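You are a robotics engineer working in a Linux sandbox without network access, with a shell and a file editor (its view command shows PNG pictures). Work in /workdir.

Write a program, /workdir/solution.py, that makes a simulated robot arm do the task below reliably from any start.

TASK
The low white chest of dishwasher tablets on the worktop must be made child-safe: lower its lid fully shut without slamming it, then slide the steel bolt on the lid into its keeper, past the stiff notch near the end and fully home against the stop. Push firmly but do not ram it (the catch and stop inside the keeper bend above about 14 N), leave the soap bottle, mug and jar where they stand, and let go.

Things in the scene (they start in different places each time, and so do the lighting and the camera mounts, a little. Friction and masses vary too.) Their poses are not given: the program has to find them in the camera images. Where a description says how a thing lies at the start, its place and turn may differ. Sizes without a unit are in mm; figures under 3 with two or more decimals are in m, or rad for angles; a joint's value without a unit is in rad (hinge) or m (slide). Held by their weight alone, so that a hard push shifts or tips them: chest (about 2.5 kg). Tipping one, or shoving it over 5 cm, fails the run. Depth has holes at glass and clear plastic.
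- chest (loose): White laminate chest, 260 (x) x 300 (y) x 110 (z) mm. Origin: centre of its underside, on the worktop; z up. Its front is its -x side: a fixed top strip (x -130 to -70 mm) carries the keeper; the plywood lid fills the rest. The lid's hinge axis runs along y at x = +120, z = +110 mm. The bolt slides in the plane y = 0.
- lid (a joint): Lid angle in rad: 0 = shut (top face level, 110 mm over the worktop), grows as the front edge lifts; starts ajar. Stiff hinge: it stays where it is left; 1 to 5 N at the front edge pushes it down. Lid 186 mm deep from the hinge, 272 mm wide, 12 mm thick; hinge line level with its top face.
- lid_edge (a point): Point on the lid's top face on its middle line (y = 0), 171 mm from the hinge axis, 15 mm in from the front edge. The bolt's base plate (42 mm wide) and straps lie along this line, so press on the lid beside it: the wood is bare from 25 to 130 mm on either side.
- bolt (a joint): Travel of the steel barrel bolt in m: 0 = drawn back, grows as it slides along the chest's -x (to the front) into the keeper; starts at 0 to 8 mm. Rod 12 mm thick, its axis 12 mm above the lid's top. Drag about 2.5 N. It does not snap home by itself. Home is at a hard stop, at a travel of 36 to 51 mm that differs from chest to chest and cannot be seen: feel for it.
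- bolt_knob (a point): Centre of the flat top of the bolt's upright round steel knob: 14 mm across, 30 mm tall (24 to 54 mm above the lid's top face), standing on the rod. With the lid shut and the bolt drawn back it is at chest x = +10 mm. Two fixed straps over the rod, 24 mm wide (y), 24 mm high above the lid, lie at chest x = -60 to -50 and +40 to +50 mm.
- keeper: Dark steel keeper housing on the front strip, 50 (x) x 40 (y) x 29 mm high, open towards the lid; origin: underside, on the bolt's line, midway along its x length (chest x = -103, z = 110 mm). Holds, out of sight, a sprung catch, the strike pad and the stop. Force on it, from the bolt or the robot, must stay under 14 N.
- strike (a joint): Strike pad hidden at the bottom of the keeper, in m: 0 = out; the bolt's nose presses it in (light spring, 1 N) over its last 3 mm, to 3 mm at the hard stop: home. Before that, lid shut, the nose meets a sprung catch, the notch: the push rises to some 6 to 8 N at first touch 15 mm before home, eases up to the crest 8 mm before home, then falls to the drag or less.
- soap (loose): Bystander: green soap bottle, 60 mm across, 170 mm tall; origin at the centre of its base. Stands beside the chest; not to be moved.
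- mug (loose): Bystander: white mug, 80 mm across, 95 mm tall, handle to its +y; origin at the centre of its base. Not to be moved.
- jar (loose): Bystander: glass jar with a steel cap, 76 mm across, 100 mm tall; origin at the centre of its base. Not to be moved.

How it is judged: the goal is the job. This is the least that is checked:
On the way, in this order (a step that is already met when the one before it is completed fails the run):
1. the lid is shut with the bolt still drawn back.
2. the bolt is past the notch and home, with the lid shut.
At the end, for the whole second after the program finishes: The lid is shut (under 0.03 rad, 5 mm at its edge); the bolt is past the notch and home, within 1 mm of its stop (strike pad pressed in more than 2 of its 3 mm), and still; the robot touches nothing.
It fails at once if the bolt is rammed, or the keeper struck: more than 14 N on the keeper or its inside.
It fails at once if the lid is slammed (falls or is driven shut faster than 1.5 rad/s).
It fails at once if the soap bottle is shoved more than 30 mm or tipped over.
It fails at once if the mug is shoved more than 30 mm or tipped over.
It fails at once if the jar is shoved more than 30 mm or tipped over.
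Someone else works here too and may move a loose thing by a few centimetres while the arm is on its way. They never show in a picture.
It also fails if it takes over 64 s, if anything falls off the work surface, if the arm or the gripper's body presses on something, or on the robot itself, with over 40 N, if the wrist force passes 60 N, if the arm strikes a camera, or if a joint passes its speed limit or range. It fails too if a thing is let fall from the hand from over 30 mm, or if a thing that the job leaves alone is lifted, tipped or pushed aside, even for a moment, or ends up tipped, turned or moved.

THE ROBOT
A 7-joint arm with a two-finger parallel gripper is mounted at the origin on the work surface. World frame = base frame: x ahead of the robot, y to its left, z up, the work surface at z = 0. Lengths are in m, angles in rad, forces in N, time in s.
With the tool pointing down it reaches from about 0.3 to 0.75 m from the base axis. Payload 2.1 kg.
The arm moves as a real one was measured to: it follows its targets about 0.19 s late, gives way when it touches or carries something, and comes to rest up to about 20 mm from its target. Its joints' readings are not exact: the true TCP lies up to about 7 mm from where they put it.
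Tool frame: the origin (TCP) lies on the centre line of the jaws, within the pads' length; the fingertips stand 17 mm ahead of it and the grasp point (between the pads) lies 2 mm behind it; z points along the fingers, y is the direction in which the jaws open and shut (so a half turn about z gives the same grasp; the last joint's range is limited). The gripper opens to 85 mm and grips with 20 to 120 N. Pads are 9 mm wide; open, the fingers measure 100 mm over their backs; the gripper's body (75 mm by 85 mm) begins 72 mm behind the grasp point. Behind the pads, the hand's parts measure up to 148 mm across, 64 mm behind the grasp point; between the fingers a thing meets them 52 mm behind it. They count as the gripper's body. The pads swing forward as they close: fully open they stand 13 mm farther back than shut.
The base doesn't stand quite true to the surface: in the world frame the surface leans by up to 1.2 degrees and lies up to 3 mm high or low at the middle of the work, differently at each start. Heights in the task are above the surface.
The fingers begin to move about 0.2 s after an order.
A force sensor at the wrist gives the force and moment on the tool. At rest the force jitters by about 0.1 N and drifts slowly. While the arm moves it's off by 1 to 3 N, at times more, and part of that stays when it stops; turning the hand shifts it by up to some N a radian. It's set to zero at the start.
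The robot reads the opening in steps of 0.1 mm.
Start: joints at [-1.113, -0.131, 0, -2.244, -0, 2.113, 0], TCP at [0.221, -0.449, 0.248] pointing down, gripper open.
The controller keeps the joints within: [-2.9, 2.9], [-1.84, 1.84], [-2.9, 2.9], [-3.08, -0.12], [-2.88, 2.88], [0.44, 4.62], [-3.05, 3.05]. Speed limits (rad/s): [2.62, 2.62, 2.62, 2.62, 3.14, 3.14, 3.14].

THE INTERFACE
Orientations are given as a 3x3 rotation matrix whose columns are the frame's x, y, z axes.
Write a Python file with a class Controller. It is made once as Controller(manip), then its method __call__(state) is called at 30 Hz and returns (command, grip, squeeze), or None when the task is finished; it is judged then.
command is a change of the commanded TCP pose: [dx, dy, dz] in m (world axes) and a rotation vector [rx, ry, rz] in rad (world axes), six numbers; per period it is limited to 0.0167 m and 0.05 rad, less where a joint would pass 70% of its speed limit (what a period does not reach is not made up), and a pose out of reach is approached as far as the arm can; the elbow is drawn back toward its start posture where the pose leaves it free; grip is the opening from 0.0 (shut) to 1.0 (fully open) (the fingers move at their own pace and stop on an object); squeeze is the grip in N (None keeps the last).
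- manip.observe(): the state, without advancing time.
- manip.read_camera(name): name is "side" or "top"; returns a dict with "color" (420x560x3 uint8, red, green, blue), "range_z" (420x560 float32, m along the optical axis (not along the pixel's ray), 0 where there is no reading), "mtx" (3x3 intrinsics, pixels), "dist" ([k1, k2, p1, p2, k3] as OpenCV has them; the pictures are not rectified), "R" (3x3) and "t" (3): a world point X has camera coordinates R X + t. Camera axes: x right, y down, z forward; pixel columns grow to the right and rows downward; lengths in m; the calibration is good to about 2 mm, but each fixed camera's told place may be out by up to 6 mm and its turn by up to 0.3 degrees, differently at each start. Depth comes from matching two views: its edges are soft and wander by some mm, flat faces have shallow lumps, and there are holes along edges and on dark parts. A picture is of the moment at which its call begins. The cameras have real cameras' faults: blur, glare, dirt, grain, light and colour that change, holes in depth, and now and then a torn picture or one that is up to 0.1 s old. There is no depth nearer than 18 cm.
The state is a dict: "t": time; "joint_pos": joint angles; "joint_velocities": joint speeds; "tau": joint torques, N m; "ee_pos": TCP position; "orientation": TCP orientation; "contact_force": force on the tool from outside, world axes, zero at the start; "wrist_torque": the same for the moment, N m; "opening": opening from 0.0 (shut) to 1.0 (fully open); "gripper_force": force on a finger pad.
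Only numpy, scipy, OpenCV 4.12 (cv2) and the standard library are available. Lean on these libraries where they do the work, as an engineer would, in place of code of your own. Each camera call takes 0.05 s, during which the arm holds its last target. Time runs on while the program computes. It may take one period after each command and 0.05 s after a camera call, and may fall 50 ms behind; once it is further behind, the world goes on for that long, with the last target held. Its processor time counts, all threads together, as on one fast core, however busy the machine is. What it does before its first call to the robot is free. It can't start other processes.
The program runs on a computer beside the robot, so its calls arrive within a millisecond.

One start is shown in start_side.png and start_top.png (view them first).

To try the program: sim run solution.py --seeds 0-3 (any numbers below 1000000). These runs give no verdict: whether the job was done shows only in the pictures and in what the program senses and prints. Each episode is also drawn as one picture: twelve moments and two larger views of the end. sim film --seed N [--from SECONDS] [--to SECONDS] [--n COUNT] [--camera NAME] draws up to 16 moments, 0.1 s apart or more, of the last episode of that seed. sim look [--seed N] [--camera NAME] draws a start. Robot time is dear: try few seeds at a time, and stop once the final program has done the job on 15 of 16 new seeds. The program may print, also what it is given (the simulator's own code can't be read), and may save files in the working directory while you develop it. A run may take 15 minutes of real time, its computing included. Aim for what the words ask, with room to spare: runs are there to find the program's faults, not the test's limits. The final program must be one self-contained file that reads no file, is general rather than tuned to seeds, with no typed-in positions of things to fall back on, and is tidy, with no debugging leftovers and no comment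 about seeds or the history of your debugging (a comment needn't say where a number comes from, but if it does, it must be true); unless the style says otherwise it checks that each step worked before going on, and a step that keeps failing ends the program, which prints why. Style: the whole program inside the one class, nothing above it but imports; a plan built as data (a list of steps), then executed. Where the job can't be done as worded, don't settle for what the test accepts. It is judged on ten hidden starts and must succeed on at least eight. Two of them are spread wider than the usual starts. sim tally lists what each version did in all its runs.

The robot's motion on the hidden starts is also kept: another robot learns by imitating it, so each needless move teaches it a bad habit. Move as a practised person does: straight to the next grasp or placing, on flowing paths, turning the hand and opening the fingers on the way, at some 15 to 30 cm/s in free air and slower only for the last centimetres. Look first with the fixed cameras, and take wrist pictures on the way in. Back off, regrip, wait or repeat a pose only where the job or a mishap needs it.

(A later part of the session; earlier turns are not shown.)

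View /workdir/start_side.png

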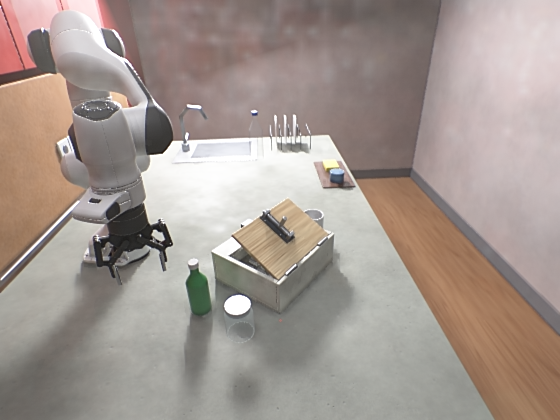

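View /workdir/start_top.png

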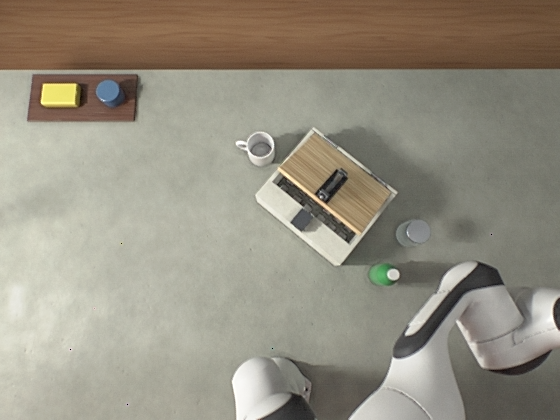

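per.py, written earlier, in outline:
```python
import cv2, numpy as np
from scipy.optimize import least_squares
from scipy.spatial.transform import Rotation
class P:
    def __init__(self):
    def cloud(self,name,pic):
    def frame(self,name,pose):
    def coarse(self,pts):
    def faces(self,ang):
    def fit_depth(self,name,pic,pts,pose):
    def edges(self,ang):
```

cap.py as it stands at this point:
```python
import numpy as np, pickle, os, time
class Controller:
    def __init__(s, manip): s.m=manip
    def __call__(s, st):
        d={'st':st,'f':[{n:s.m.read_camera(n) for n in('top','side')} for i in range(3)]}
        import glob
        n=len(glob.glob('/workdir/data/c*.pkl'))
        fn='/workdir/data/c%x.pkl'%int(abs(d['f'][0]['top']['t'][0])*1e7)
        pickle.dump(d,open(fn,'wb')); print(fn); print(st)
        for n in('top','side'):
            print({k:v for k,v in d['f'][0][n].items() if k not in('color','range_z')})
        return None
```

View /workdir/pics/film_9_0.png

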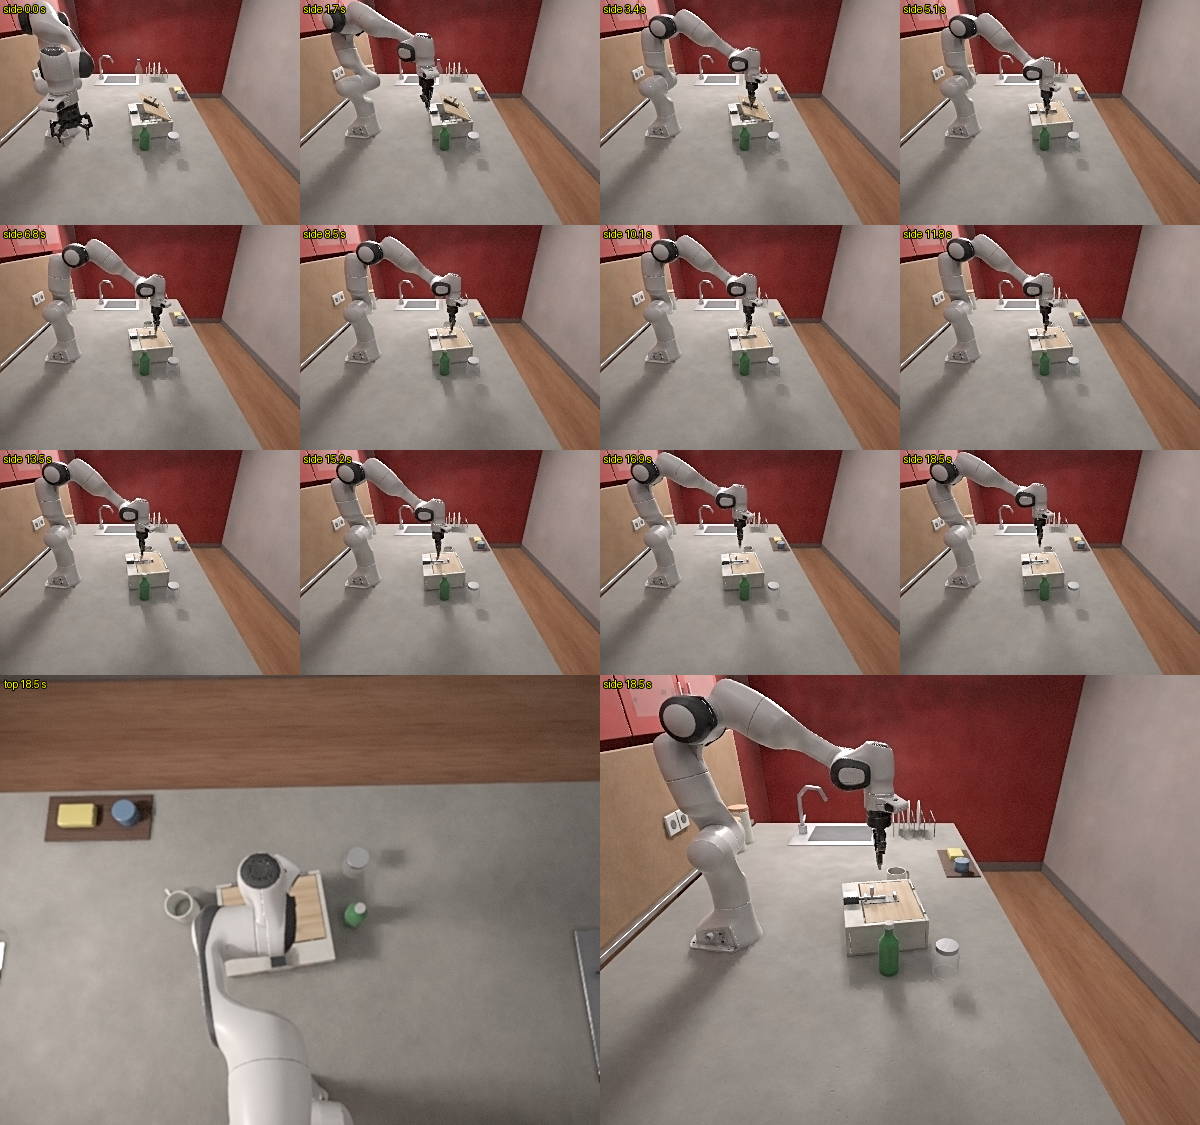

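```bash
cd /workdir; cat > p1.py <<'E'
from per import *
import pickle,glob,os
from scipy.ndimage import map_coordinates
from scipy.optimize import minimize
np.set_printoptions(precision=1,suppress=True)
for f in sorted(glob.glob('data/c*.pkl'),key=os.path.getmtime):
    d=pickle.load(open(f,'rb'))
    for k in range(2):
        s=P(); pic=d['f'][k]['top']; c=s.cloud('top',pic); p0=s.coarse(c)
        im=cv2.GaussianBlur(pic['color'].astype(np.float32),(0,0),.8)
        def cost(v):
            p=p0+v*[.001,.001,.006,.006]; q,t=s.edges(p[3]); uv=s.project('top',pic,p,q); tt=s.project('top',pic,p,q+.005*t)-uv
            n=tt[:,::-1]*[1,-1]/np.linalg.norm(tt,axis=1,keepdims=True)
            g=lambda u:cv2.remap(im,u[None].astype(np.float32),None,cv2.INTER_CUBIC)[0]
            return -np.sqrt(np.linalg.norm(g(uv+.8*n)-g(uv-.8*n),axis=1)).mean()
        r=minimize(cost,np.zeros(4),method='Nelder-Mead',options=dict(initial_simplex=np.vstack([np.zeros(4),2*np.eye(4)]),xatol=.1))
        p2=s.cloud('side',d['f'][k]['side']); ps,_=s.fit_depth('side',d['f'][k]['side'],p2,p0)
        print(f,'edge-coarse',r.x*[1,1,6,6],'side-edge',(ps-p0)*1000-r.x*[1,1,6,6])
L,pics=pickle.load(open('data/r1e0d2.pkl','rb'))
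s=P(); pic=pics[-1][2]; c=s.cloud('side',pic)
rng=np.random.default_rng(0)
for i in range(10):
    p0=np.array([.48,.045,.15,0])+rng.uniform(-1,1,4)*[.04,.04,.15,0]
    p,q=s.fit_depth('side',pic,c,p0); print(p0*1000,p*1000,q)
E
python3 p1.py
```

```text
data/c42e50.pkl edge-coarse [2.2 5.2 2.9 9.8] side-edge [-4.3  4.3 10.2 -5.2]
data/c42e50.pkl edge-coarse [ -2.5   7.1  19.4 -43.5] side-edge [-3.8  3.5  9.8 66. ]
data/c1e0d2.pkl edge-coarse [ -3.5   1.8 -11.5 -41.8] side-edge [-5.4 -1.1 12.1 46.3]
data/c1e0d2.pkl edge-coarse [ -4.1   3.8  -8.4 -47.4] side-edge [-5.9 -2.3  4.9 47.8]
data/c70b36.pkl edge-coarse [  2.3   1.3 -15.    5.7] side-edge [ 3.7  7.3 -2.3 -6.8]
data/c70b36.pkl edge-coarse [  2.4   0.4 -28.2  -4.8] side-edge [2.2 7.3 3.  1.1]
data/c1c249.pkl edge-coarse [ -2.2   1.6   6.3 -13. ] side-edge [  6.2 -16.7   1.9  20.8]
data/c1c249.pkl edge-coarse [ -2.3   1.1   0.5 -16.7] side-edge [  5.6 -16.3   1.   16.4]
data/c6315f.pkl edge-coarse [-5.3  1.  -6.1 27.8] side-edge [  3.2   3.7   3.  -10.8]
data/c6315f.pkl edge-coarse [ -8.2   0.1 -28.5  40.1] side-edge [  5.8   3.9   1.5 -30.9]
data/c7add6.pkl edge-coarse [ -2.8   1.1   0.1 -50. ] side-edge [ 5.7  2.2 16.1 51. ]
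data/c7add6.pkl edge-coarse [ -1.8  -0.    8.6 -51.8] side-edge [ 5.1  2.8  4.5 55.2]
data/c880e9.pkl edge-coarse [  0.8   1.9   1.6 -36.3] side-edge [-1.6  3.6 -8.1 48. ]
data/c880e9.pkl edge-coarse [ -1.5   2.3   2.4 -33.3] side-edge [-1.7  3.9 -5.3 39.5]
data/c4b88c.pkl edge-coarse [  3.1   5.4  -5.7 -21.9] side-edge [-2.6  0.6 12.5 26.7]
data/c4b88c.pkl edge-coarse [ -1.6   6.  -27.9  -7.8] side-edge [-0.8  0.8  7.2 13.1]
[491.   26.6  12.3   0. ] [483.3  48.3 136.4  14.9] 0.7081339712918661
[505.1  78.  182.    0. ] [481.4  48.  137.7  15.9] 0.8268156424581006
[483.5  79.8 244.8   0. ] [482.1  48.1 137.7  15.6] 0.8292910447761194
[508.6   7.7 218.9   0. ] [487.5  44.7 209.1  16.1] 0.5860979462875198
[509.1  48.3  89.9   0. ] [481.9  48.1 137.6  15.8] 0.7810026385224275
[442.3  14.9 201.2   0. ] [481.6  48.1 136.7  15.2] 0.7014218009478673
[489.2  35.7 299.2   0. ] [482.5  48.2 136.8  15. ] 0.7416666666666667
[494.8  57.  206.5   0. ] [482.3  48.1 137.7  15.6] 0.8067150635208712
[450.8  62.7 157.6   0. ] [483.   48.2 137.7  15.6] 0.8124428179322964
[478.9  76.2 280.2   0. ] [482.   48.1 137.7  15.7] 0.8277467411545624
```

```bash
cd /workdir; cat > solution.py <<'E'
from collections import deque

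import cv2
import numpy as np
from scipy.interpolate import BSpline
from scipy.spatial.transform import Rotation


class Controller:
    """Shuts the chest's lid and slides its bolt home with nearly closed fingers.

    The chest can slide on the worktop under less force than the notch takes, so the
    fingertips bear down on the bolt's rod, behind the knob, while they push it along.
    Paths are those of the fingertips, in the chest's frame. A step is a generator of
    commands; it returns None if it worked, or else the reason why not.
    """

    # The chest (m).
    TOP = 0.110
    HINGE = np.array([0.120, 0.0, TOP])
    LID_DEPTH, LID_HALF_WIDTH = 0.186, 0.136
    ROD_TOP, KNOB_TOP = 0.018, 0.054        # above the lid
    TALLEST_BYSTANDER = 0.170

    # The robot.
    PERIOD, LAG = 1 / 30, 0.19
    TIP = 0.017                             # fingertips ahead of the TCP
    GRIP, SQUEEZE = 0.008 / 0.085, 80.0     # the gap between the fingers cradles knob and rod
    ACCEL = 0.6

    # The job.
    PRESS_RADIUS, PRESS_Y = 0.145, -0.070   # bare wood on the lid
    SEAT_FORCE = 10.0                       # more than the hinge resists
    LAND_X = 0.014                          # on the rod, between knob and rear strap
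    HOLD_FORCE = 25.0                       # downward, keeps the chest from sliding
    HOME_FORCE, MAX_PUSH = 7.0, 12.0
    TRIES, TIME_LIMIT = 4, 58.0

    def __init__(self, manip):
        self.manip = manip
        self.rng = np.random.default_rng(0)
        self.rays, self.table = {}, {}
        self.aim_y, self.misses = 0.0, 0
        self.origin = None
        # Name, action, and the step to resume from if it fails.
        self.plan = [
            ("find the chest", self.find_chest, "find the chest"),
            ("reach over the lid", self.reach_lid, "reach over the lid"),
            ("shut the lid", self.shut_lid, "reach over the lid"),
            ("bear on the bolt", self.bear_on_bolt, "bear on the bolt"),
            ("slide the bolt home", self.slide_bolt, "bear on the bolt"),
            ("let go", self.let_go, "let go"),
        ]
        self.commands = self.execute()

    def __call__(self, state):
        self.state = state
        return next(self.commands, None)

    def execute(self):
        names = [name for name, _, _ in self.plan]
        failures = dict.fromkeys(names, 0)
        index = 0
        while index < len(self.plan):
            self.step, action, resume = self.plan[index]
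            fault = yield from action()
            if fault is None:
                index += 1
                continue
            failures[self.step] += 1
            print(f"Could not {self.step}: {fault}.")
            if failures[self.step] >= self.TRIES or self.state["t"] > self.TIME_LIMIT:
                print(f"Giving up after {failures[self.step]} tries.")
                if self.origin is not None:
                    yield from self.withdraw()
                return
            index = names.index(resume)
        print("The lid is shut and the bolt is home.")

    # ---------------------------------------------------------------- steps

    def find_chest(self):
        """Locate the chest in each fixed camera and average the two."""
        self.table.clear()
        top_pic, side_pic = self.manip.read_camera("top"), self.manip.read_camera("side")
        top_cloud, side_cloud = self.cloud("top", top_pic), self.cloud("side", side_pic)
        top, fault = self.find_lid(top_cloud), "no sloping lid in the top picture"
        if top is not None:
            side, share = self.fit_chest(side_pic, side_cloud, top)
            top[2:] = (top[2:] + side[2:]) / 2
            top = self.centre_on_edges(top_pic, top)
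            if share > 0.4 and np.linalg.norm(top[:2] - side[:2]) < 0.025 and abs(top[2] - side[2]) < 0.05:
                self.table["mean"] = (self.table["top"] + self.table["side"]) / 2
                self.pose = (top + side) / 2
                self.side_bias = np.r_[(side - self.pose)[:3], 0.0]
                self.origin, self.axes = self.frame("mean", self.pose)
                self.start_servo()
                return None
            fault = "the two cameras disagree"
        yield np.zeros(6), self.state["opening"], None
        return fault

    def reach_lid(self):
        """Arc over the bystanders and the lid's edge, looking again for the chest on the way in."""
        self.restart_path()
        start, angle = self.ref, self.pose[3]
        goal = self.on_lid(angle) + [0, 0, 0.030]
        cruise = max(self.TOP + self.LID_DEPTH * np.sin(angle), self.TALLEST_BYSTANDER) + 0.055
        via = [np.r_[(start + share * (goal - start))[:2], cruise] for share in (0.3, 0.8, 1.0)]
        yield from self.glide([start, *via, goal], 0.28, 0.07, look_at=0.11)
        if np.linalg.norm(self.tip() - goal) > 0.07:
            return "the hand did not get there"

    def shut_lid(self):
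        """Follow the lid's arc down, then press until it is seated."""
        self.tare()
        arc = [self.on_lid(a) for a in np.linspace(self.pose[3], 0.06, 6)]
        yield from self.glide([self.ref, *arc], 0.07, 0.03, until=lambda: self.force()[2] > 15)
        while self.force()[2] < self.SEAT_FORCE or self.tip_speed()[2] < -0.003:
            if self.ref[2] < self.TOP - 0.05 or self.force()[2] > 25:
                break
            yield from self.drift([0, 0, -0.03], track=(1, 1, 0))
        self.lid_level = self.tip()[2]
        seen = self.look()
        if self.force()[2] < self.SEAT_FORCE / 2:
            return "the fingers met nothing"
        if abs(self.lid_level - self.TOP) > 0.018 or (seen and self.pose[3] > 0.06):
            return "the lid is still ajar"

    def bear_on_bolt(self):
        """Swing in behind the knob, over the rear strap, and come down on the rod."""
        self.restart_path()
        start, y, level = self.ref, self.aim_y, self.lid_level
        over_straps = level + 0.040
        if abs(start[1]) > 0.04:
            lead = [[start[0], start[1], over_straps], [0.045, start[1], over_straps]]
        else:
            over_knob = level + self.KNOB_TOP + 0.025
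            lead = [[start[0], start[1], over_knob], [0.055, y, over_knob]]
        path = [start, *lead, [0.055, y, over_straps], [0.034, y, over_straps - 0.003]]
        yield from self.glide(path, 0.15, 0.04, look_at=0.08 if self.misses else None)
        self.tare()
        path = [self.ref, [self.LAND_X, y, over_straps - 0.005], [self.LAND_X, y, level + 0.022]]
        yield from self.glide(path, 0.04, 0.04, until=lambda: self.force()[2] > 5)
        deadline = self.state["t"] + 3.0
        while self.force()[2] < 0.8 * self.HOLD_FORCE and self.state["t"] < deadline:
            yield from self.drift(self.bearing_velocity(), track=(0, 0, 0))
        return self.off_rod()

    def slide_bolt(self):
        """Push through the notch until the bolt stands against its stop."""
        travel, push = [], []
        start, speed = self.tip()[0], 0.025
        deadline = self.state["t"] + 10.0
        while self.state["t"] < deadline:
            fault = self.off_rod()
            if fault:
                return fault
            travel.append(start - self.tip()[0])
            push.append(self.force()[0])
            force = np.mean(push[-3:])
            stalled = abs(self.tip_speed()[0]) < 0.003
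            if force > self.HOME_FORCE and stalled and self.passed_notch(np.array(travel), np.array(push)):
                return None
            if force > self.MAX_PUSH:
                return "the bolt stuck before the notch was felt to give"
            if self.tip()[0] < -0.050:
                return "no stop was felt within the bolt's travel"
            if force > 4.0:
                speed = 0.013
            yield from self.drift(self.bearing_velocity() - [speed, 0, 0], track=(0, 0, 0))
        return "the bolt did not reach its stop in time"

    def let_go(self):
        """Take the weight off while still leaning on the knob, so as not to drag the bolt back."""
        deadline = self.state["t"] + 2.0
        while self.force()[2] > 4.0 and self.state["t"] < deadline:
            ease = np.clip(0.015 * (self.force()[0] - 3.0), 0, 0.03)
            yield from self.drift([ease, 0, 0.05], track=(0, 0, 0))
        yield from self.withdraw()
        if self.tip()[2] < self.lid_level + self.KNOB_TOP + 0.01:
            return "the fingers are not clear of the knob"

    # ---------------------------------------------------------------- touch

    def on_lid(self, angle):
        radius = self.PRESS_RADIUS
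        return self.HINGE + [-radius * np.cos(angle), self.PRESS_Y, radius * np.sin(angle)]

    def bearing_velocity(self):
        """Velocity that builds up the downward force and yields to sideways force."""
        _, sideways, down = self.force()
        return np.array([0, 0.002 * sideways, np.clip(0.0025 * (down - self.HOLD_FORCE), -0.045, 0.045)])

    def off_rod(self):
        """Say why the fingertips are not on the rod, if they are not, and choose a new aim."""
        height = self.tip()[2] - self.lid_level
        if abs(height - self.ROD_TOP + 0.002) < 0.006:
            return None
        self.misses += 1
        if height < self.ROD_TOP:
            self.aim_y = -self.aim_y if self.aim_y else -0.013 * np.sign(self.force()[1])
        return f"the fingertips are {1000 * height:.0f} mm above the lid, not on the rod"

    @staticmethod
    def passed_notch(travel, push):
        """True if the push peaked 15 mm or so back and then dipped, as it does just before home."""
        back = travel[-1] - travel
        notch, beyond = (back > 0.008) & (back < 0.019), (back > 0.001) & (back <= 0.008)
        return notch.any() and beyond.any() and push[notch].max() - push[beyond].min() > 1.8

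    def tare(self):
        self.zero = np.median(self.forces, axis=0)

    def force(self):
        return (self.state["contact_force"] - self.zero) @ self.axes

    def tip(self):
        return (self.tips[-1] - self.origin) @ self.axes

    def tip_speed(self):
        return (self.tips[-1] - self.tips[0]) @ self.axes / (self.PERIOD * (self.tips.maxlen - 1))

    # ---------------------------------------------------------------- motion

    def start_servo(self):
        self.state = self.manip.observe()
        self.forces, self.tips = deque(maxlen=12), deque(maxlen=5)
        self.clock = self.state["t"] - self.PERIOD
        self.sense()
        self.tare()
        self.cmd = self.state["ee_pos"].copy()
        self.cmd_rot = self.rot = Rotation.from_matrix(self.state["orientation"])
        self.trim_rot = np.zeros(3)

    def sense(self):
        state = self.state
        self.dt, self.clock = min(state["t"] - self.clock, 0.1), state["t"]
        self.forces.append(state["contact_force"])
        self.tips.append(state["ee_pos"] + self.TIP * state["orientation"][:, 2])

    def restart_path(self):
        """Begin a path where the fingertips are; any load left in the arm fades away."""
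        self.origin, self.axes = self.frame("mean", self.pose)
        self.ref, self.speed = self.tip(), 0.0
        self.slack = self.cmd - self.state["ee_pos"]
        self.trim, self.error = np.zeros(3), np.zeros(3)
        self.past = deque(maxlen=15)

    def withdraw(self):
        self.restart_path()
        rise = np.array([[0, 0, 0], [0, 0, 0.015], [0.015, 0, 0.035], [0.015, 0, 0.085]])
        yield from self.glide(self.ref + rise, 0.18, 0.0)
        for _ in range(round(self.LAG / self.PERIOD)):
            yield from self.drift([0, 0, 0], track=(1, 1, 1))

    def glide(self, points, top_speed, end_speed, look_at=None, until=lambda: False):
        """Run along the B-spline of the points, with a look when look_at metres are left."""
        degree = min(3, len(points) - 1)
        knots = np.r_[[0] * degree, np.linspace(0, 1, len(points) - degree + 1), [1] * degree]
        curve = BSpline(knots, np.array(points, float), degree)(np.linspace(0, 1, 200))
        along = np.r_[0, np.cumsum(np.linalg.norm(np.diff(curve, axis=0), axis=1))]
        done = 0.0
        while done < along[-1] and not until():
            left = along[-1] - done
            if look_at and left < look_at:
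                look_at = None
                self.look()
            braking = np.sqrt(end_speed ** 2 + 2 * self.ACCEL * left)
            self.speed = min(self.speed + self.ACCEL * self.dt, top_speed, braking)
            advance = self.speed * self.dt
            done += advance
            # The hand turns square to the chest a little before the path ends.
            swing = (Rotation.from_matrix(self.axes * [1, -1, -1]) * self.rot.inv()).as_rotvec()
            self.rot = Rotation.from_rotvec(swing * min(1, advance / max(left - 0.08, 0.02))) * self.rot
            yield from self.servo(np.array([np.interp(done, along, c) for c in curve.T]), (1, 1, 1))

    def drift(self, velocity, track):
        yield from self.servo(self.ref + np.multiply(velocity, self.dt), track)

    def servo(self, ref, track):
        """Command one period. On the tracked axes a PI trim makes up for the arm's friction."""
        state, self.ref = self.state, ref
        origin, axes = self.frame("mean", self.pose)
        self.origin = self.origin + 0.2 * (origin - self.origin)
        self.axes = Rotation.from_matrix([self.axes, axes]).mean([0.8, 0.2]).as_matrix()
        target = self.origin + self.axes @ ref

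        self.past.append((state["t"], *target, *self.rot.as_quat()))
        past, then = np.array(self.past), state["t"] - self.LAG
        error = np.array([np.interp(then, past[:, 0], c) for c in past.T[1:4]]) - self.tips[-1]
        change = 0.7 * (error - self.error) + 2.0 * self.dt * error
        self.trim = np.clip(self.trim + self.axes @ (track * (change @ self.axes)), -0.03, 0.03)
        self.error = error
        due_rot = Rotation.from_quat(past[np.abs(past[:, 0] - then).argmin(), 4:])
        rot_error = (due_rot * Rotation.from_matrix(state["orientation"]).inv()).as_rotvec()
        self.trim_rot += 0.7 * self.dt * min(track) * rot_error
        self.slack = 0.7 * self.slack

        move = target - self.TIP * self.rot.as_matrix()[:, 2] + self.trim + self.slack - self.cmd
        turn = (Rotation.from_rotvec(self.trim_rot) * self.rot * self.cmd_rot.inv()).as_rotvec()
        move *= 0.016 / max(0.016, np.linalg.norm(move))
        turn *= 0.045 / max(0.045, np.linalg.norm(turn))
        self.cmd, self.cmd_rot = self.cmd + move, Rotation.from_rotvec(turn) * self.cmd_rot
        yield np.r_[move, turn], self.GRIP, self.SQUEEZE
        self.sense()

    # ---------------------------------------------------------------- sight
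    # A pose is (x, y, yaw, lid angle); the worktop's plane supplies the rest.

    def look(self):
        """Refit the chest in the side camera, in case it was moved. False if it is not seen."""
        pic = self.manip.read_camera("side")
        cloud = self.cloud("side", pic)
        from_hand = cloud - self.tips[-1]
        cloud[(np.linalg.norm(from_hand[..., :2], axis=-1) < 0.05) & (from_hand[..., 2] > 0)] = np.nan
        guess = self.pose + self.side_bias
        if self.tip()[2] < self.TOP + 0.02 or self.misses:
            guess[3] = 0.0
        seen, share = self.fit_chest(pic, cloud, guess)
        if share < 0.45:
            return False
        seen -= self.side_bias
        if np.linalg.norm((seen - self.pose)[:2]) > 0.004 or abs(seen[2] - self.pose[2]) > 0.03:
            self.pose[:3] = seen[:3]
        self.pose[3] = seen[3]
        return True

    def cloud(self, name, pic):
        """World points of every second pixel. The first call also fits the worktop's plane."""
        if name not in self.rays:
            rows, cols = np.indices(pic["range_z"].shape)[:, ::2, ::2]
            pixels = np.stack([cols, rows], -1).reshape(-1, 1, 2).astype(np.float32)
            flat = cv2.undistortPoints(pixels, pic["mtx"], pic["dist"]).reshape(*rows.shape, 2)
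            self.rays[name] = np.dstack([flat, np.ones(rows.shape)]) @ pic["R"]
        depth = pic["range_z"][::2, ::2]
        cloud = self.rays[name] * depth[..., None] - pic["t"] @ pic["R"]
        cloud[depth == 0] = np.nan
        if name not in self.table:
            p = cloud[::2, ::2].reshape(-1, 3)
            p = p[(np.abs(p[:, 2]) < 0.03) & (np.hypot(p[:, 0], p[:, 1]) < 0.85) & (p[:, 0] > 0.2)]
            design, keep = np.c_[p[:, :2], np.ones(len(p))], slice(None)
            for tolerance in (0.012, 0.008, 0.006, 0.006):
                self.table[name] = np.linalg.lstsq(design[keep], p[keep, 2], rcond=None)[0]
                keep = np.abs(design @ self.table[name] - p[:, 2]) < tolerance
        return cloud

    def frame(self, name, pose):
        """Origin and axes of a chest standing on the named estimate of the worktop."""
        a, b, c = self.table[name]
        z = np.array([-a, -b, 1.0]) / np.linalg.norm([a, b, 1.0])
        y = np.cross(z, [np.cos(pose[2]), np.sin(pose[2]), 0])
        y /= np.linalg.norm(y)
        return np.array([pose[0], pose[1], a * pose[0] + b * pose[1] + c]), np.column_stack([np.cross(y, z), y, z])

    def find_lid(self, cloud):
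        """Pose from the largest sloping plane, as wide as the lid, that rises above the chest."""
        a, b, c = self.table["top"]
        height = cloud[..., 2] - a * cloud[..., 0] - b * cloud[..., 1] - c
        raised = (height > self.TOP + 0.012) & (height < self.TOP + self.LID_DEPTH)
        _, labels, stats, _ = cv2.connectedComponentsWithStats(raised.astype(np.uint8), connectivity=4)
        best, most = None, 120
        for label in 1 + np.flatnonzero(stats[1:, cv2.CC_STAT_AREA] > most):
            p = np.c_[cloud[labels == label][:, :2], height[labels == label]]
            first, second, third = p[self.rng.integers(len(p), size=(3, 80))]
            normals = np.cross(second - first, third - first)
            normals /= np.linalg.norm(normals, axis=1, keepdims=True) + 1e-12
            inliers = (np.abs(p @ normals.T - (normals * first).sum(1)) < 0.006) & (np.abs(normals[:, 2]) > 0.3)
            p = p[inliers[:, inliers.sum(0).argmax()]]
            if len(p) <= most:
                continue
            plane = np.linalg.lstsq(np.c_[p[:, :2], np.ones(len(p))], p[:, 2], rcond=None)[0]
            slope = np.hypot(*plane[:2])
            back = -plane[:2] / slope
            across = np.array([-back[1], back[0]])
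            low, high = np.percentile(p[:, :2] @ across, [2, 98])
            if abs(high - low - 2 * self.LID_HALF_WIDTH) < 0.05:
                centre = back * ((plane[2] - self.TOP) / slope - self.HINGE[0]) + across * (low + high) / 2
                best, most = np.r_[centre, np.arctan2(back[1], back[0]), np.arctan(slope)], len(p)
        return best

    def centre_on_edges(self, pic, pose):
        """Shift the pose sideways onto the lengthwise colour edges, which are sharper than depth."""
        up_lid = np.array([-np.cos(pose[3]), 0, np.sin(pose[3])])
        edges = [(0.150, [-0.125, 0, self.TOP], [0.125, 0, self.TOP], 30),                               # walls
                 (0.020, [-0.126, 0, 0.139], [-0.080, 0, 0.139], 10),                                    # keeper
                 (self.LID_HALF_WIDTH, self.HINGE + 0.020 * up_lid, self.HINGE + 0.180 * up_lid, 20),    # lid
                 (0.021, self.HINGE + 0.075 * up_lid, self.HINGE + 0.175 * up_lid, 16)]                  # base plate
        points = np.vstack([np.linspace(a, b, n) + [0, sign * y, 0] for y, a, b, n in edges for sign in (-1, 1)])
        shifts = np.linspace(-0.012, 0.012, 25)
        origin, axes = self.frame("top", pose)
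        world = origin + (points + shifts[:, None, None] * [0, 1, 0]) @ axes.T
        pixels = cv2.projectPoints(world.reshape(-1, 3), cv2.Rodrigues(pic["R"])[0], pic["t"], pic["mtx"], pic["dist"])[0]
        image = cv2.GaussianBlur(pic["color"].astype(np.float32), (0, 0), 0.8)
        colours = cv2.remap(image, pixels.reshape(len(shifts), -1, 2).astype(np.float32), None, cv2.INTER_CUBIC)
        contrast = np.sqrt(np.linalg.norm(colours[4:] - colours[:-4], axis=2)).mean(1)
        return pose + np.r_[axes[:2, 1] * shifts[2:-2][contrast.argmax()], 0, 0]

    def faces(self, angle):
        """The chest as rectangles, the lid first: centres, axes (outward normal last), half sizes."""
        x, y, z = np.eye(3)
        down_lid, half = np.array([np.cos(angle), 0, -np.sin(angle)]), self.LID_DEPTH / 2
        rectangles = [(self.HINGE - half * down_lid, down_lid, y, half, self.LID_HALF_WIDTH),
                      ((-0.100, 0, self.TOP), x, y, 0.030, 0.150),      # front strip
                      ((-0.103, 0, 0.139), x, y, 0.025, 0.020),         # keeper
                      ((0, -0.143, self.TOP), x, y, 0.130, 0.007),      # rims
                      ((0, 0.143, self.TOP), x, y, 0.130, 0.007),
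                      ((0.130, 0, 0.055), y, z, 0.150, 0.055),          # walls
                      ((-0.130, 0, 0.055), z, y, 0.055, 0.150),
                      ((0, 0.150, 0.055), z, x, 0.055, 0.130),
                      ((0, -0.150, 0.055), x, z, 0.130, 0.055)]
        centres, u, v, half_u, half_v = (np.array(column, float) for column in zip(*rectangles))
        return centres, np.stack([u, v, np.cross(u, v)], 1), np.c_[half_u, half_v, 0 * half_u]

    def fit_chest(self, pic, cloud, pose):
        """Closest-point fit to the side camera's cloud: the pose and the share of points it explains."""
        eye, pose = -pic["t"] @ pic["R"], pose.copy()
        p = cloud.reshape(-1, 3)
        p = p[(np.abs(p[:, :2] - pose[:2]).max(1) < 0.25) & (p[:, 2] > 0.03) & (p[:, 2] < 0.30)]
        if len(p) < 200:
            return pose, 0.0
        p = p[::1 + len(p) // 1200]
        for reach in (0.08, 0.06, 0.05, 0.04, 0.03, 0.025, 0.02, 0.015, 0.012, 0.012, 0.012):
            origin, axes = self.frame("side", pose)
            centres, bases, halves = self.faces(pose[3])
            q = (p - origin) @ axes
            on_faces = (q @ bases.reshape(-1, 3).T).reshape(len(q), -1, 3) - np.einsum("fij,fj->fi", bases, centres)
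            gaps = on_faces - np.clip(on_faces, -halves, halves)
            distances = np.linalg.norm(gaps, axis=2)
            turned_away = (((eye - origin) @ axes - centres) * bases[:, 2]).sum(1) < 0.02
            distances[:, turned_away] = 1.0
            face, distance = distances.argmin(1), distances.min(1)
            n = np.einsum("ni,nij->nj", gaps[np.arange(len(q)), face], bases[face]) / (distance[:, None] + 1e-9)
            jacobian = np.c_[n[:, :2], np.cross(q, n)[:, 2], (face == 0) * np.cross(q - self.HINGE, n)[:, 1]]
            weight = np.clip(1 - (distance / reach) ** 2, 0, 1)
            step = np.linalg.lstsq(jacobian * weight[:, None], distance * weight, rcond=None)[0]
            pose += np.r_[axes[:2, :2] @ step[:2], step[2:]]
        on_chest = np.abs(q[:, :2]).max(1) < 0.17
        return pose, (distance < 0.006).sum() / max(on_chest.sum(), 200)
E
cat > mk.sh <<'E'
cat ${1:-solution.py} - > dev.py <<'F'

import pickle as _pk
_C=Controller
class _M:
    def __init__(s,m): s.m=m; s.pics=[]
    def observe(s): return s.m.observe()
    def read_camera(s,n):
        t=s.m.observe()['t']; p=s.m.read_camera(n); s.pics.append((t,n,p)); return p
class Controller(_C):
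    def __init__(s,m):
        s.mm=_M(m); _C.__init__(s,s.mm); s.log=[]
    def fit_chest(s,*a):
        r=_C.fit_chest(s,*a); print('fit t=%.2f'%s.state['t'],np.round(r[0]*1000,1),round(r[1],2)); return r
    def __call__(s,st):
        r=_C.__call__(s,st)
        if hasattr(s,'ref'): s.log.append(dict(st,cmd=s.cmd.copy(),ref=s.ref.copy(),origin=s.origin.copy(),axes=s.axes.copy(),phase=s.step,zero=s.zero.copy(),level=getattr(s,'lid_level',.11)))
        if r is None:
            s.look(); s.mm.read_camera('top'); print('bias',np.round(s.side_bias*1000,1))
            fn='/workdir/data/r%x.pkl'%int(abs(s.mm.pics[0][2]['t'][0])*1e7)
            _pk.dump((s.log,s.mm.pics),open(fn,'wb')); print(fn)
        return r
F
E
cat > pl.py <<'E'
import pickle,sys,numpy as np
from scipy.spatial.transform import Rotation as Ro
np.set_printoptions(precision=1,suppress=True,linewidth=200,formatter={'float':lambda x:'%5.1f'%x})
L,_=pickle.load(open(sys.argv[1],'rb')); k=int(sys.argv[2]); t0=float(sys.argv[3]) if len(sys.argv)>3 else 0; t1=float(sys.argv[4]) if len(sys.argv)>4 else 99
for l in L[::k]:
    if not t0<=l['t']<=t1: continue
    A=l['axes'];o=l['origin'];f=lambda p:(p-o)@A*1000; z=np.array([0,0,L[-1]['level']*1000])
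    print('%5.2f %-4s'%(l['t'],l['phase'][:4]),'r',l['ref']*1000-z,'tip',f(l['ee_pos']+.017*l['orientation'][:,2])-z,'ce',f(l['cmd'])-f(l['ee_pos']),'F',(l['contact_force']-l['zero'])@A,'%.1f'%(l['opening']*85))
E
sh mk.sh; sim run dev.py --seeds 0; python3 pl.py data/r1e0d2.pkl 3 1.5
```

```text
seed 0: ran (14.1 s)
  peaks (forces smoothed over 0.04 s; joint_speed as a share of its limit): {'wrist_N': 25.42, 'joint_speed': 0.21}
  printed:
    fit t=0.00 [530.8  53.4 159.8 514.8] 0.75
    fit t=1.93 [531.2  52.5 143.2 513.1] 0.75
    fit t=4.25 [531.5  52.2 145.7  11.4] 0.85
    The lid is shut and the bolt is home.
    fit t=12.70 [526.6  53.3 150.6  16.2] 0.88
    bias [-4.6 -1.2  2.3  0. ]
    /workdir/data/r1e0d2.pkl
seed 0 drawn, picture: /workdir/pics/film_10_0.png
1 run
 1.50 reac r [-146.7 -207.1 141.8] tip [-187.2 -241.0 138.0] ce [ 42.8  42.6   8.8] F [ -4.6   0.9  -0.6] 7.9
 1.60 reac r [-126.6 -187.6 141.9] tip [-168.7 -220.9 140.4] ce [ 46.3  40.7   5.7] F [ -5.7   0.9  -0.0] 7.9
 1.70 reac r [-106.6 -168.0 141.9] tip [-149.9 -202.3 143.7] ce [ 49.4  41.8  -0.0] F [ -6.5  -0.4  -0.1] 7.9
 1.80 reac r [-86.6 -148.4 141.8] tip [-130.4 -183.8 145.7] ce [ 51.5  43.0  -4.0] F [ -7.7  -0.2  -0.2] 7.9
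 1.90 reac r [-66.6 -128.9 141.2] tip [-110.3 -163.8 145.1] ce [ 52.6  42.0  -4.4] F [ -6.9  -1.6   0.0] 7.9
 2.05 reac r [-36.7 -99.7 137.1] tip [-79.5 -132.6 142.0] ce [ 52.6  37.8  -3.8] F [ -5.4  -0.6   0.2] 7.9
 2.15 reac r [-18.8 -82.3 128.7] tip [-61.8 -115.7 139.9] ce [ 55.7  39.7  -9.7] F [ -9.4  -1.9  -0.9] 7.9
 2.25 reac r [ -8.8 -72.5 114.2] tip [-41.3 -97.6 138.4] ce [ 46.2  32.4 -24.4] F [ -7.9  -2.7   1.4] 7.9
 2.35 reac r [ -6.4 -70.1 100.6] tip [-22.0 -78.2 133.3] ce [ 28.9  13.2 -36.7] F [ -7.4  -1.7   0.8] 7.9
 2.45 shut r [ -6.3 -70.0  94.5] tip [ -9.2 -63.7 120.9] ce [ 13.8  -6.2 -33.6] F [  0.4   1.4   0.1] 7.9
 2.55 shut r [ -6.4 -70.0  87.5] tip [ -2.5 -58.6 103.5] ce [  3.1 -15.5 -21.1] F [ -0.0   0.7  -1.0] 7.9
 2.65 shut r [ -6.7 -70.0  80.5] tip [ -0.5 -61.9  88.8] ce [ -1.8 -11.8  -6.9] F [  0.3  -0.2  -1.3] 7.9
 2.75 shut r [ -7.2 -70.0  73.5] tip [ -0.9 -68.9  80.6] ce [ -3.0  -0.4  -3.6] F [  0.1  -0.7  -2.0] 7.9
 2.85 shut r [ -8.2 -70.0  66.6] tip [ -2.0 -73.3  78.0] ce [ -3.2   7.4 -10.2] F [ -1.0  -1.9  -0.1] 7.9
 2.95 shut r [ -9.9 -70.0  59.8] tip [ -1.8 -71.9  75.5] ce [ -6.7   5.6 -17.9] F [ -0.1  -1.1   0.4] 7.9
 3.05 shut r [-12.7 -70.0  53.4] tip [ -2.0 -67.5  69.7] ce [-11.0  -2.1 -20.0] F [ -0.6  -3.1   4.4] 7.9
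 3.15 shut r [-15.4 -70.0  46.9] tip [ -3.4 -66.8  63.2] ce [-13.9  -4.0 -20.9] F [ -1.2  -0.5   4.0] 7.9
 3.25 shut r [-17.7 -70.0  40.3] tip [ -6.9 -67.1  55.7] ce [-13.6  -4.2 -20.1] F [ -0.8   1.0   4.0] 7.9
 3.35 shut r [-19.7 -70.0  33.6] tip [-10.0 -67.0  48.0] ce [-13.2  -4.9 -18.6] F [ -0.1   0.7   2.9] 7.9
 3.45 shut r [-21.3 -70.0  26.8] tip [-12.4 -67.0  41.0] ce [-13.4  -5.6 -18.4] F [  1.0   1.6   2.6] 7.9
 3.55 shut r [-22.7 -70.0  19.9] tip [-14.1 -66.9  35.1] ce [-14.2  -6.4 -20.3] F [  2.4   1.4   1.5] 7.9
 3.65 shut r [-23.7 -70.0  13.0] tip [-15.8 -67.1  29.7] ce [-14.6  -6.6 -23.5] F [  2.2   1.4   1.7] 7.9
 3.75 shut r [-24.5 -70.0   6.0] tip [-18.1 -67.9  24.0] ce [-13.3  -5.8 -26.4] F [  2.5   1.3   2.0] 7.9
 3.85 shut r [-24.7 -70.0   2.2] tip [-20.6 -68.8  17.2] ce [-10.6  -4.6 -23.9] F [  2.7   0.9   2.6] 7.9
 3.95 shut r [-24.7 -70.0  -0.8] tip [-22.7 -69.5   9.7] ce [ -8.2  -3.7 -19.4] F [  2.2   1.0   1.7] 7.9
 4.05 shut r [-24.7 -70.0  -3.8] tip [-23.8 -69.8   3.4] ce [ -6.7  -3.2 -16.1] F [  2.2   0.5   2.0] 7.9
 4.15 shut r [-24.7 -70.0  -6.8] tip [-23.8 -70.0  -0.1] ce [ -6.9  -2.8 -15.6] F [ -4.0   2.9  14.2] 7.9
 4.25 bear r [-23.9 -69.9   0.7] tip [-23.9 -69.9  -0.0] ce [ -4.6  -2.1 -11.2] F [ -1.7   1.4  10.7] 7.9
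 4.40 bear r [-22.4 -69.9  13.0] tip [-23.9 -69.8  -0.0] ce [  0.0  -0.7   9.6] F [ -1.8   1.3  11.1] 7.9
 4.50 bear r [-16.2 -69.5  25.9] tip [-23.6 -69.7   0.5] ce [  7.0  -0.1  27.7] F [ -1.2  -0.6   0.1] 7.9
 4.60 bear r [ -4.5 -67.8  34.8] tip [-22.0 -69.7   2.8] ce [ 17.5   1.8  42.2] F [ -0.9  -0.4  -2.2] 7.9
 4.70 bear r [  9.4 -64.1  38.8] tip [-16.9 -69.3  12.7] ce [ 27.8   5.1  41.3] F [ -1.7  -1.5  -1.8] 7.9
 4.80 bear r [ 22.9 -57.8  39.9] tip [ -6.5 -67.7  29.6] ce [ 32.6   9.9  21.6] F [ -1.0  -1.4  -1.6] 7.9
 4.90 bear r [ 34.4 -48.3  40.0] tip [  6.5 -63.8  46.9] ce [ 32.8  15.7  -5.8] F [ -0.1  -1.7   0.7] 7.9
 5.00 bear r [ 42.7 -35.8  39.9] tip [ 19.6 -57.4  56.0] ce [ 29.3  21.8 -23.6] F [ -0.0  -1.6   1.2] 7.9
 5.10 bear r [ 47.2 -21.5  39.7] tip [ 30.8 -47.8  52.9] ce [ 23.5  26.9 -21.4] F [ -1.2  -0.7  -0.5] 7.9
 5.20 bear r [ 45.7  -6.9  38.9] tip [ 38.6 -35.3  42.1] ce [ 14.9  29.4  -5.1] F [ -0.3  -2.0  -1.6] 7.9
 5.30 bear r [ 36.8  -0.2  37.4] tip [ 45.4 -21.1  32.4] ce [ -2.2  22.2  10.6] F [  0.6  -1.4  -2.0] 7.9
 5.40 bear r [ 32.7   0.0  36.9] tip [ 49.7  -6.9  28.9] ce [-15.9   8.5  17.3] F [  0.4   2.0  -1.0] 7.9
 5.50 bear r [ 28.7   0.0  36.2] tip [ 49.8   2.8  30.8] ce [-28.3  -4.2  13.9] F [ -0.6   1.5   0.3] 7.9
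 5.60 bear r [ 24.9   0.0  35.2] tip [ 47.3   5.4  35.1] ce [-33.6  -9.6   5.9] F [  0.3   1.7   1.4] 7.9
 5.70 bear r [ 21.2   0.0  33.6] tip [ 39.5   2.1  37.3] ce [-29.4  -4.7  -0.0] F [  0.0   0.9   1.7] 7.9
 5.80 bear r [ 17.9   0.0  31.3] tip [ 28.6  -2.7  36.8] ce [-18.4   3.6  -2.4] F [ -0.1   0.3   1.3] 7.9
 5.90 bear r [ 15.5   0.0  28.2] tip [ 19.6  -4.6  34.7] ce [ -8.2   7.5  -3.5] F [ -0.8  -0.4   1.5] 7.9
 6.00 bear r [ 14.2   0.0  24.4] tip [ 17.1  -4.1  33.8] ce [ -7.3   7.6  -7.8] F [  1.2  -1.9   2.6] 7.9
 6.10 bear r [ 14.0  -0.1  20.5] tip [ 17.3  -4.0  33.2] ce [ -9.0   7.9 -12.9] F [  1.2  -1.4   3.7] 7.9
 6.20 bear r [ 14.0  -0.4  16.0] tip [ 17.8  -3.6  31.0] ce [ -9.3   7.1 -15.2] F [  1.8  -1.9   4.4] 7.9
 6.30 bear r [ 14.0  -0.9  11.5] tip [ 17.8  -3.6  28.0] ce [ -9.3   6.7 -16.7] F [  1.8  -2.1   4.2] 7.9
 6.40 bear r [ 14.0  -1.2   7.0] tip [ 17.2  -3.8  25.2] ce [ -8.5   6.5 -18.4] F [  2.2  -1.7   4.0] 7.9
 6.50 bear r [ 14.0  -1.5   2.5] tip [ 16.3  -4.0  22.1] ce [ -7.6   6.4 -19.8] F [  1.8  -1.6   4.1] 7.9
 6.60 bear r [ 14.0  -1.9  -2.0] tip [ 15.7  -4.3  18.3] ce [ -7.0   6.3 -20.5] F [  1.9  -1.9   4.2] 7.9
 6.70 bear r [ 14.0  -2.1  -5.5] tip [ 15.7  -4.6  15.7] ce [ -7.0   6.4 -21.4] F [ -1.2  -0.3  13.1] 7.9
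 6.80 bear r [ 14.0  -2.3  -8.6] tip [ 15.7  -4.6  15.7] ce [ -7.0   6.2 -24.5] F [ -1.4  -0.5  13.1] 7.9
 6.90 bear r [ 14.0  -2.4 -11.4] tip [ 15.7  -4.5  15.6] ce [ -7.0   6.0 -27.2] F [ -1.9  -0.7  14.6] 7.9
 7.00 bear r [ 14.0  -2.6 -13.9] tip [ 15.8  -5.0  15.2] ce [ -7.0   6.3 -29.2] F [ -2.4  -0.2  16.4] 7.9
 7.10 bear r [ 14.0  -2.7 -15.6] tip [ 15.9  -4.9  15.1] ce [ -7.2   6.2 -30.9] F [ -2.8  -0.8  17.9] 8.1
 7.20 bear r [ 14.0  -2.7 -17.3] tip [ 16.1  -5.0  15.0] ce [ -7.3   6.2 -32.5] F [ -2.9  -0.4  18.6] 8.1
 7.30 bear r [ 14.0  -2.7 -18.8] tip [ 16.6  -5.0  14.9] ce [ -7.8   6.1 -33.9] F [ -2.9  -0.3  19.3] 8.1
 7.40 slid r [ 13.2  -2.8 -20.1] tip [ 17.1  -5.0  14.9] ce [ -9.1   6.1 -35.2] F [ -2.9  -0.3  20.2] 8.1
 7.50 slid r [ 10.7  -2.8 -21.2] tip [ 17.6  -5.0  14.9] ce [-12.1   6.0 -36.3] F [ -2.8  -0.3  20.8] 8.1
 7.60 slid r [  8.2  -2.8 -21.9] tip [ 18.1  -5.0  14.7] ce [-15.0   6.0 -36.9] F [ -2.9  -0.0  22.5] 8.1
 7.70 slid r [  5.7  -2.8 -22.4] tip [ 18.5  -5.0  14.7] ce [-17.9   6.0 -37.3] F [ -2.6   0.1  23.4] 8.1
 7.80 slid r [  3.2  -2.8 -22.9] tip [ 18.5  -5.0  14.7] ce [-20.3   6.0 -37.7] F [ -1.4   0.3  23.2] 8.1
 7.90 slid r [  0.7  -2.8 -23.3] tip [ 18.5  -5.0  14.7] ce [-22.7   6.0 -38.2] F [ -0.5   0.3  23.0] 8.1
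 8.00 slid r [ -1.8  -2.7 -23.8] tip [ 18.5  -5.0  14.7] ce [-25.1   6.0 -38.7] F [  0.5   0.2  23.0] 8.1
 8.10 slid r [ -4.3  -2.7 -24.4] tip [ 18.4  -5.0  14.7] ce [-27.5   6.1 -39.3] F [  1.8   0.4  23.1] 8.1
 8.20 slid r [ -6.8  -2.7 -24.9] tip [ 18.4  -5.0  14.7] ce [-29.9   6.0 -39.8] F [  2.3   0.2  23.4] 8.1
 8.30 slid r [ -9.3  -2.7 -25.3] tip [ 17.4  -4.9  14.7] ce [-31.4   6.0 -40.1] F [  2.7  -0.1  23.5] 8.1
 8.40 slid r [-11.8  -2.8 -25.6] tip [ 15.7  -4.9  14.7] ce [-32.2   5.9 -40.4] F [  2.4  -0.1  24.1] 8.1
 8.50 slid r [-14.3  -2.8 -25.8] tip [ 13.7  -4.9  14.7] ce [-32.6   5.9 -40.7] F [  2.6   0.2  23.9] 8.1
 8.60 slid r [-16.8  -2.7 -26.1] tip [ 11.4  -4.9  14.6] ce [-32.8   5.9 -41.0] F [  2.6  -0.1  23.9] 8.1
 8.70 slid r [-19.3  -2.8 -26.4] tip [  9.0  -4.9  14.6] ce [-32.9   5.8 -41.2] F [  2.5  -0.2  24.3] 8.1
 8.80 slid r [-21.8  -2.8 -26.6] tip [  6.6  -4.9  14.6] ce [-33.1   5.8 -41.4] F [  2.8   0.1  24.2] 8.1
 8.90 slid r [-24.3  -2.8 -26.8] tip [  4.3  -4.8  14.6] ce [-33.2   5.8 -41.5] F [  2.4  -0.1  24.3] 8.1
 9.00 slid r [-26.8  -2.8 -26.8] tip [  1.9  -4.8  14.5] ce [-33.3   5.8 -41.5] F [  2.4  -0.2  24.7] 8.1
 9.10 slid r [-29.3  -2.8 -26.9] tip [ -0.4  -4.8  14.5] ce [-33.5   5.7 -41.6] F [  2.2   0.1  24.6] 8.1
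 9.20 slid r [-31.8  -2.8 -27.0] tip [ -2.8  -4.8  14.5] ce [-33.6   5.7 -41.6] F [  2.6  -0.2  24.6] 8.1
 9.30 slid r [-34.3  -2.8 -27.0] tip [ -5.2  -4.7  14.5] ce [-33.7   5.7 -41.7] F [  2.5  -0.0  24.7] 8.1
 9.40 slid r [-36.8  -2.7 -27.1] tip [ -7.6  -4.7  14.5] ce [-33.8   5.7 -41.7] F [  2.4   0.1  25.1] 8.1
 9.50 slid r [-38.9  -2.7 -27.3] tip [ -8.9  -4.7  14.5] ce [-34.6   5.7 -42.0] F [  4.2   0.1  24.0] 8.1
 9.60 slid r [-40.2  -2.8 -27.5] tip [ -9.6  -4.7  14.5] ce [-35.1   5.7 -42.2] F [  4.8  -0.2  24.8] 8.1
 9.70 slid r [-41.5  -2.8 -27.6] tip [-10.9  -4.7  14.5] ce [-35.0   5.6 -42.3] F [  4.3  -0.0  24.5] 8.1
 9.80 slid r [-42.8  -2.8 -27.7] tip [-12.7  -4.7  14.4] ce [-34.5   5.6 -42.3] F [  3.8   0.2  24.8] 8.1
 9.90 slid r [-44.1  -2.7 -27.7] tip [-14.7  -4.7  14.4] ce [-33.8   5.7 -42.3] F [  2.8   0.4  25.1] 8.1
10.00 slid r [-45.4  -2.7 -27.6] tip [-17.0  -4.7  14.4] ce [-32.9   5.7 -42.2] F [  2.4   0.4  25.5] 8.1
10.10 slid r [-46.7  -2.6 -27.5] tip [-19.4  -4.6  14.3] ce [-31.8   5.8 -42.0] F [  2.3   0.2  25.6] 8.1
10.20 slid r [-48.0  -2.5 -27.7] tip [-21.0  -4.6  14.4] ce [-31.5   5.8 -42.2] F [  3.5   0.2  24.3] 8.1
10.30 slid r [-49.3  -2.5 -27.8] tip [-21.6  -4.6  14.4] ce [-32.2   5.8 -42.3] F [  3.7  -0.1  24.9] 8.1
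10.40 slid r [-50.6  -2.5 -27.8] tip [-22.1  -4.6  14.4] ce [-32.9   5.8 -42.3] F [  3.7   0.2  24.9] 8.1
10.50 slid r [-51.9  -2.5 -27.9] tip [-22.6  -4.5  14.4] ce [-33.7   5.8 -42.5] F [  4.9   0.0  24.1] 8.1
10.60 slid r [-53.2  -2.5 -28.0] tip [-22.6  -4.5  14.4] ce [-35.0   5.8 -42.6] F [  5.4   0.0  24.6] 8.1
10.70 slid r [-54.5  -2.5 -28.2] tip [-22.6  -4.5  14.4] ce [-36.2   5.7 -42.7] F [  6.0  -0.0  24.3] 8.1
10.80 slid r [-55.8  -2.5 -28.5] tip [-22.6  -4.5  14.4] ce [-37.5   5.7 -43.0] F [  6.2  -0.2  23.8] 8.1
10.90 slid r [-57.1  -2.5 -28.7] tip [-22.6  -4.5  14.4] ce [-38.8   5.7 -43.2] F [  7.0   0.0  24.0] 8.1
11.00 let  r [-55.6  -2.5 -25.4] tip [-22.6  -4.5  14.4] ce [-37.1   5.7 -40.0] F [  7.6   0.0  23.6] 8.1
11.10 let  r [-52.6  -2.5 -20.4] tip [-22.7  -4.5  14.5] ce [-34.1   5.7 -35.1] F [  8.1  -0.3  21.6] 8.1
11.20 let  r [-49.6  -2.5 -15.4] tip [-22.6  -4.5  14.6] ce [-31.2   5.7 -30.2] F [  8.6  -0.1  19.7] 8.1
11.30 let  r [-46.6  -2.5 -10.4] tip [-22.5  -4.5  14.7] ce [-28.2   5.7 -25.3] F [  8.4  -0.3  17.4] 8.1
11.40 let  r [-43.6  -2.5  -5.4] tip [-22.4  -4.5  14.9] ce [-25.4   5.7 -20.5] F [  6.9  -0.3  15.7] 8.1
11.50 let  r [-40.6  -2.5  -0.4] tip [-22.2  -4.5  15.0] ce [-22.5   5.7 -15.6] F [  5.7  -0.1  13.5] 8.1
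11.60 let  r [-37.6  -2.5   4.6] tip [-22.3  -4.5  15.3] ce [-19.5   5.7 -10.9] F [  7.3  -0.4   7.6] 8.1
11.70 let  r [-34.6  -2.5   9.6] tip [-23.2  -4.3  15.5] ce [-15.6   5.5  -6.1] F [  6.4  -0.6   5.1] 8.1
11.80 let  r [-24.2  -4.2  17.6] tip [-24.9  -4.1  15.6] ce [ -4.6   2.0   0.3] F [  5.7  -0.2   2.5] 8.1
11.90 let  r [-22.7  -4.2  25.4] tip [-26.1  -4.0  15.9] ce [  3.4   0.1   9.2] F [  4.3   0.2  -1.1] 8.1
12.00 let  r [-18.7  -4.2  38.8] tip [-26.5  -4.4  16.9] ce [  9.9   0.3  22.9] F [  0.6   0.6  -0.8] 8.1
12.10 let  r [-13.9  -4.2  56.2] tip [-26.0  -5.2  21.2] ce [ 15.8   1.5  39.8] F [ -0.6   1.0  -0.9] 7.9
12.20 let  r [-10.9  -4.2  73.9] tip [-21.6  -6.1  32.3] ce [ 15.1   3.3  50.0] F [ -0.5   0.2   0.4] 7.9
12.30 let  r [ -9.6  -4.2  89.6] tip [-13.8  -6.4  49.0] ce [  6.7   4.3  51.2] F [ -0.4   1.2  -0.2] 7.9
12.40 let  r [ -9.3  -4.2  98.8] tip [ -6.6  -6.2  68.7] ce [ -3.8   4.4  41.0] F [ -0.5   1.6  -0.0] 7.9
12.50 let  r [ -9.3  -4.2 100.6] tip [ -3.1  -5.6  87.5] ce [-10.2   3.8  22.2] F [  0.4   1.9   1.2] 7.9
12.60 let  r [ -9.3  -4.2 100.6] tip [ -3.3  -5.1 101.1] ce [-10.8   3.2   5.0] F [  0.6   1.7   2.4] 7.9
12.70 let  r [ -9.3  -4.2 100.6] tip [ -4.8  -4.9 107.4] ce [ -9.1   3.0  -4.5] F [ -0.6   0.6   1.6] 7.9
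```

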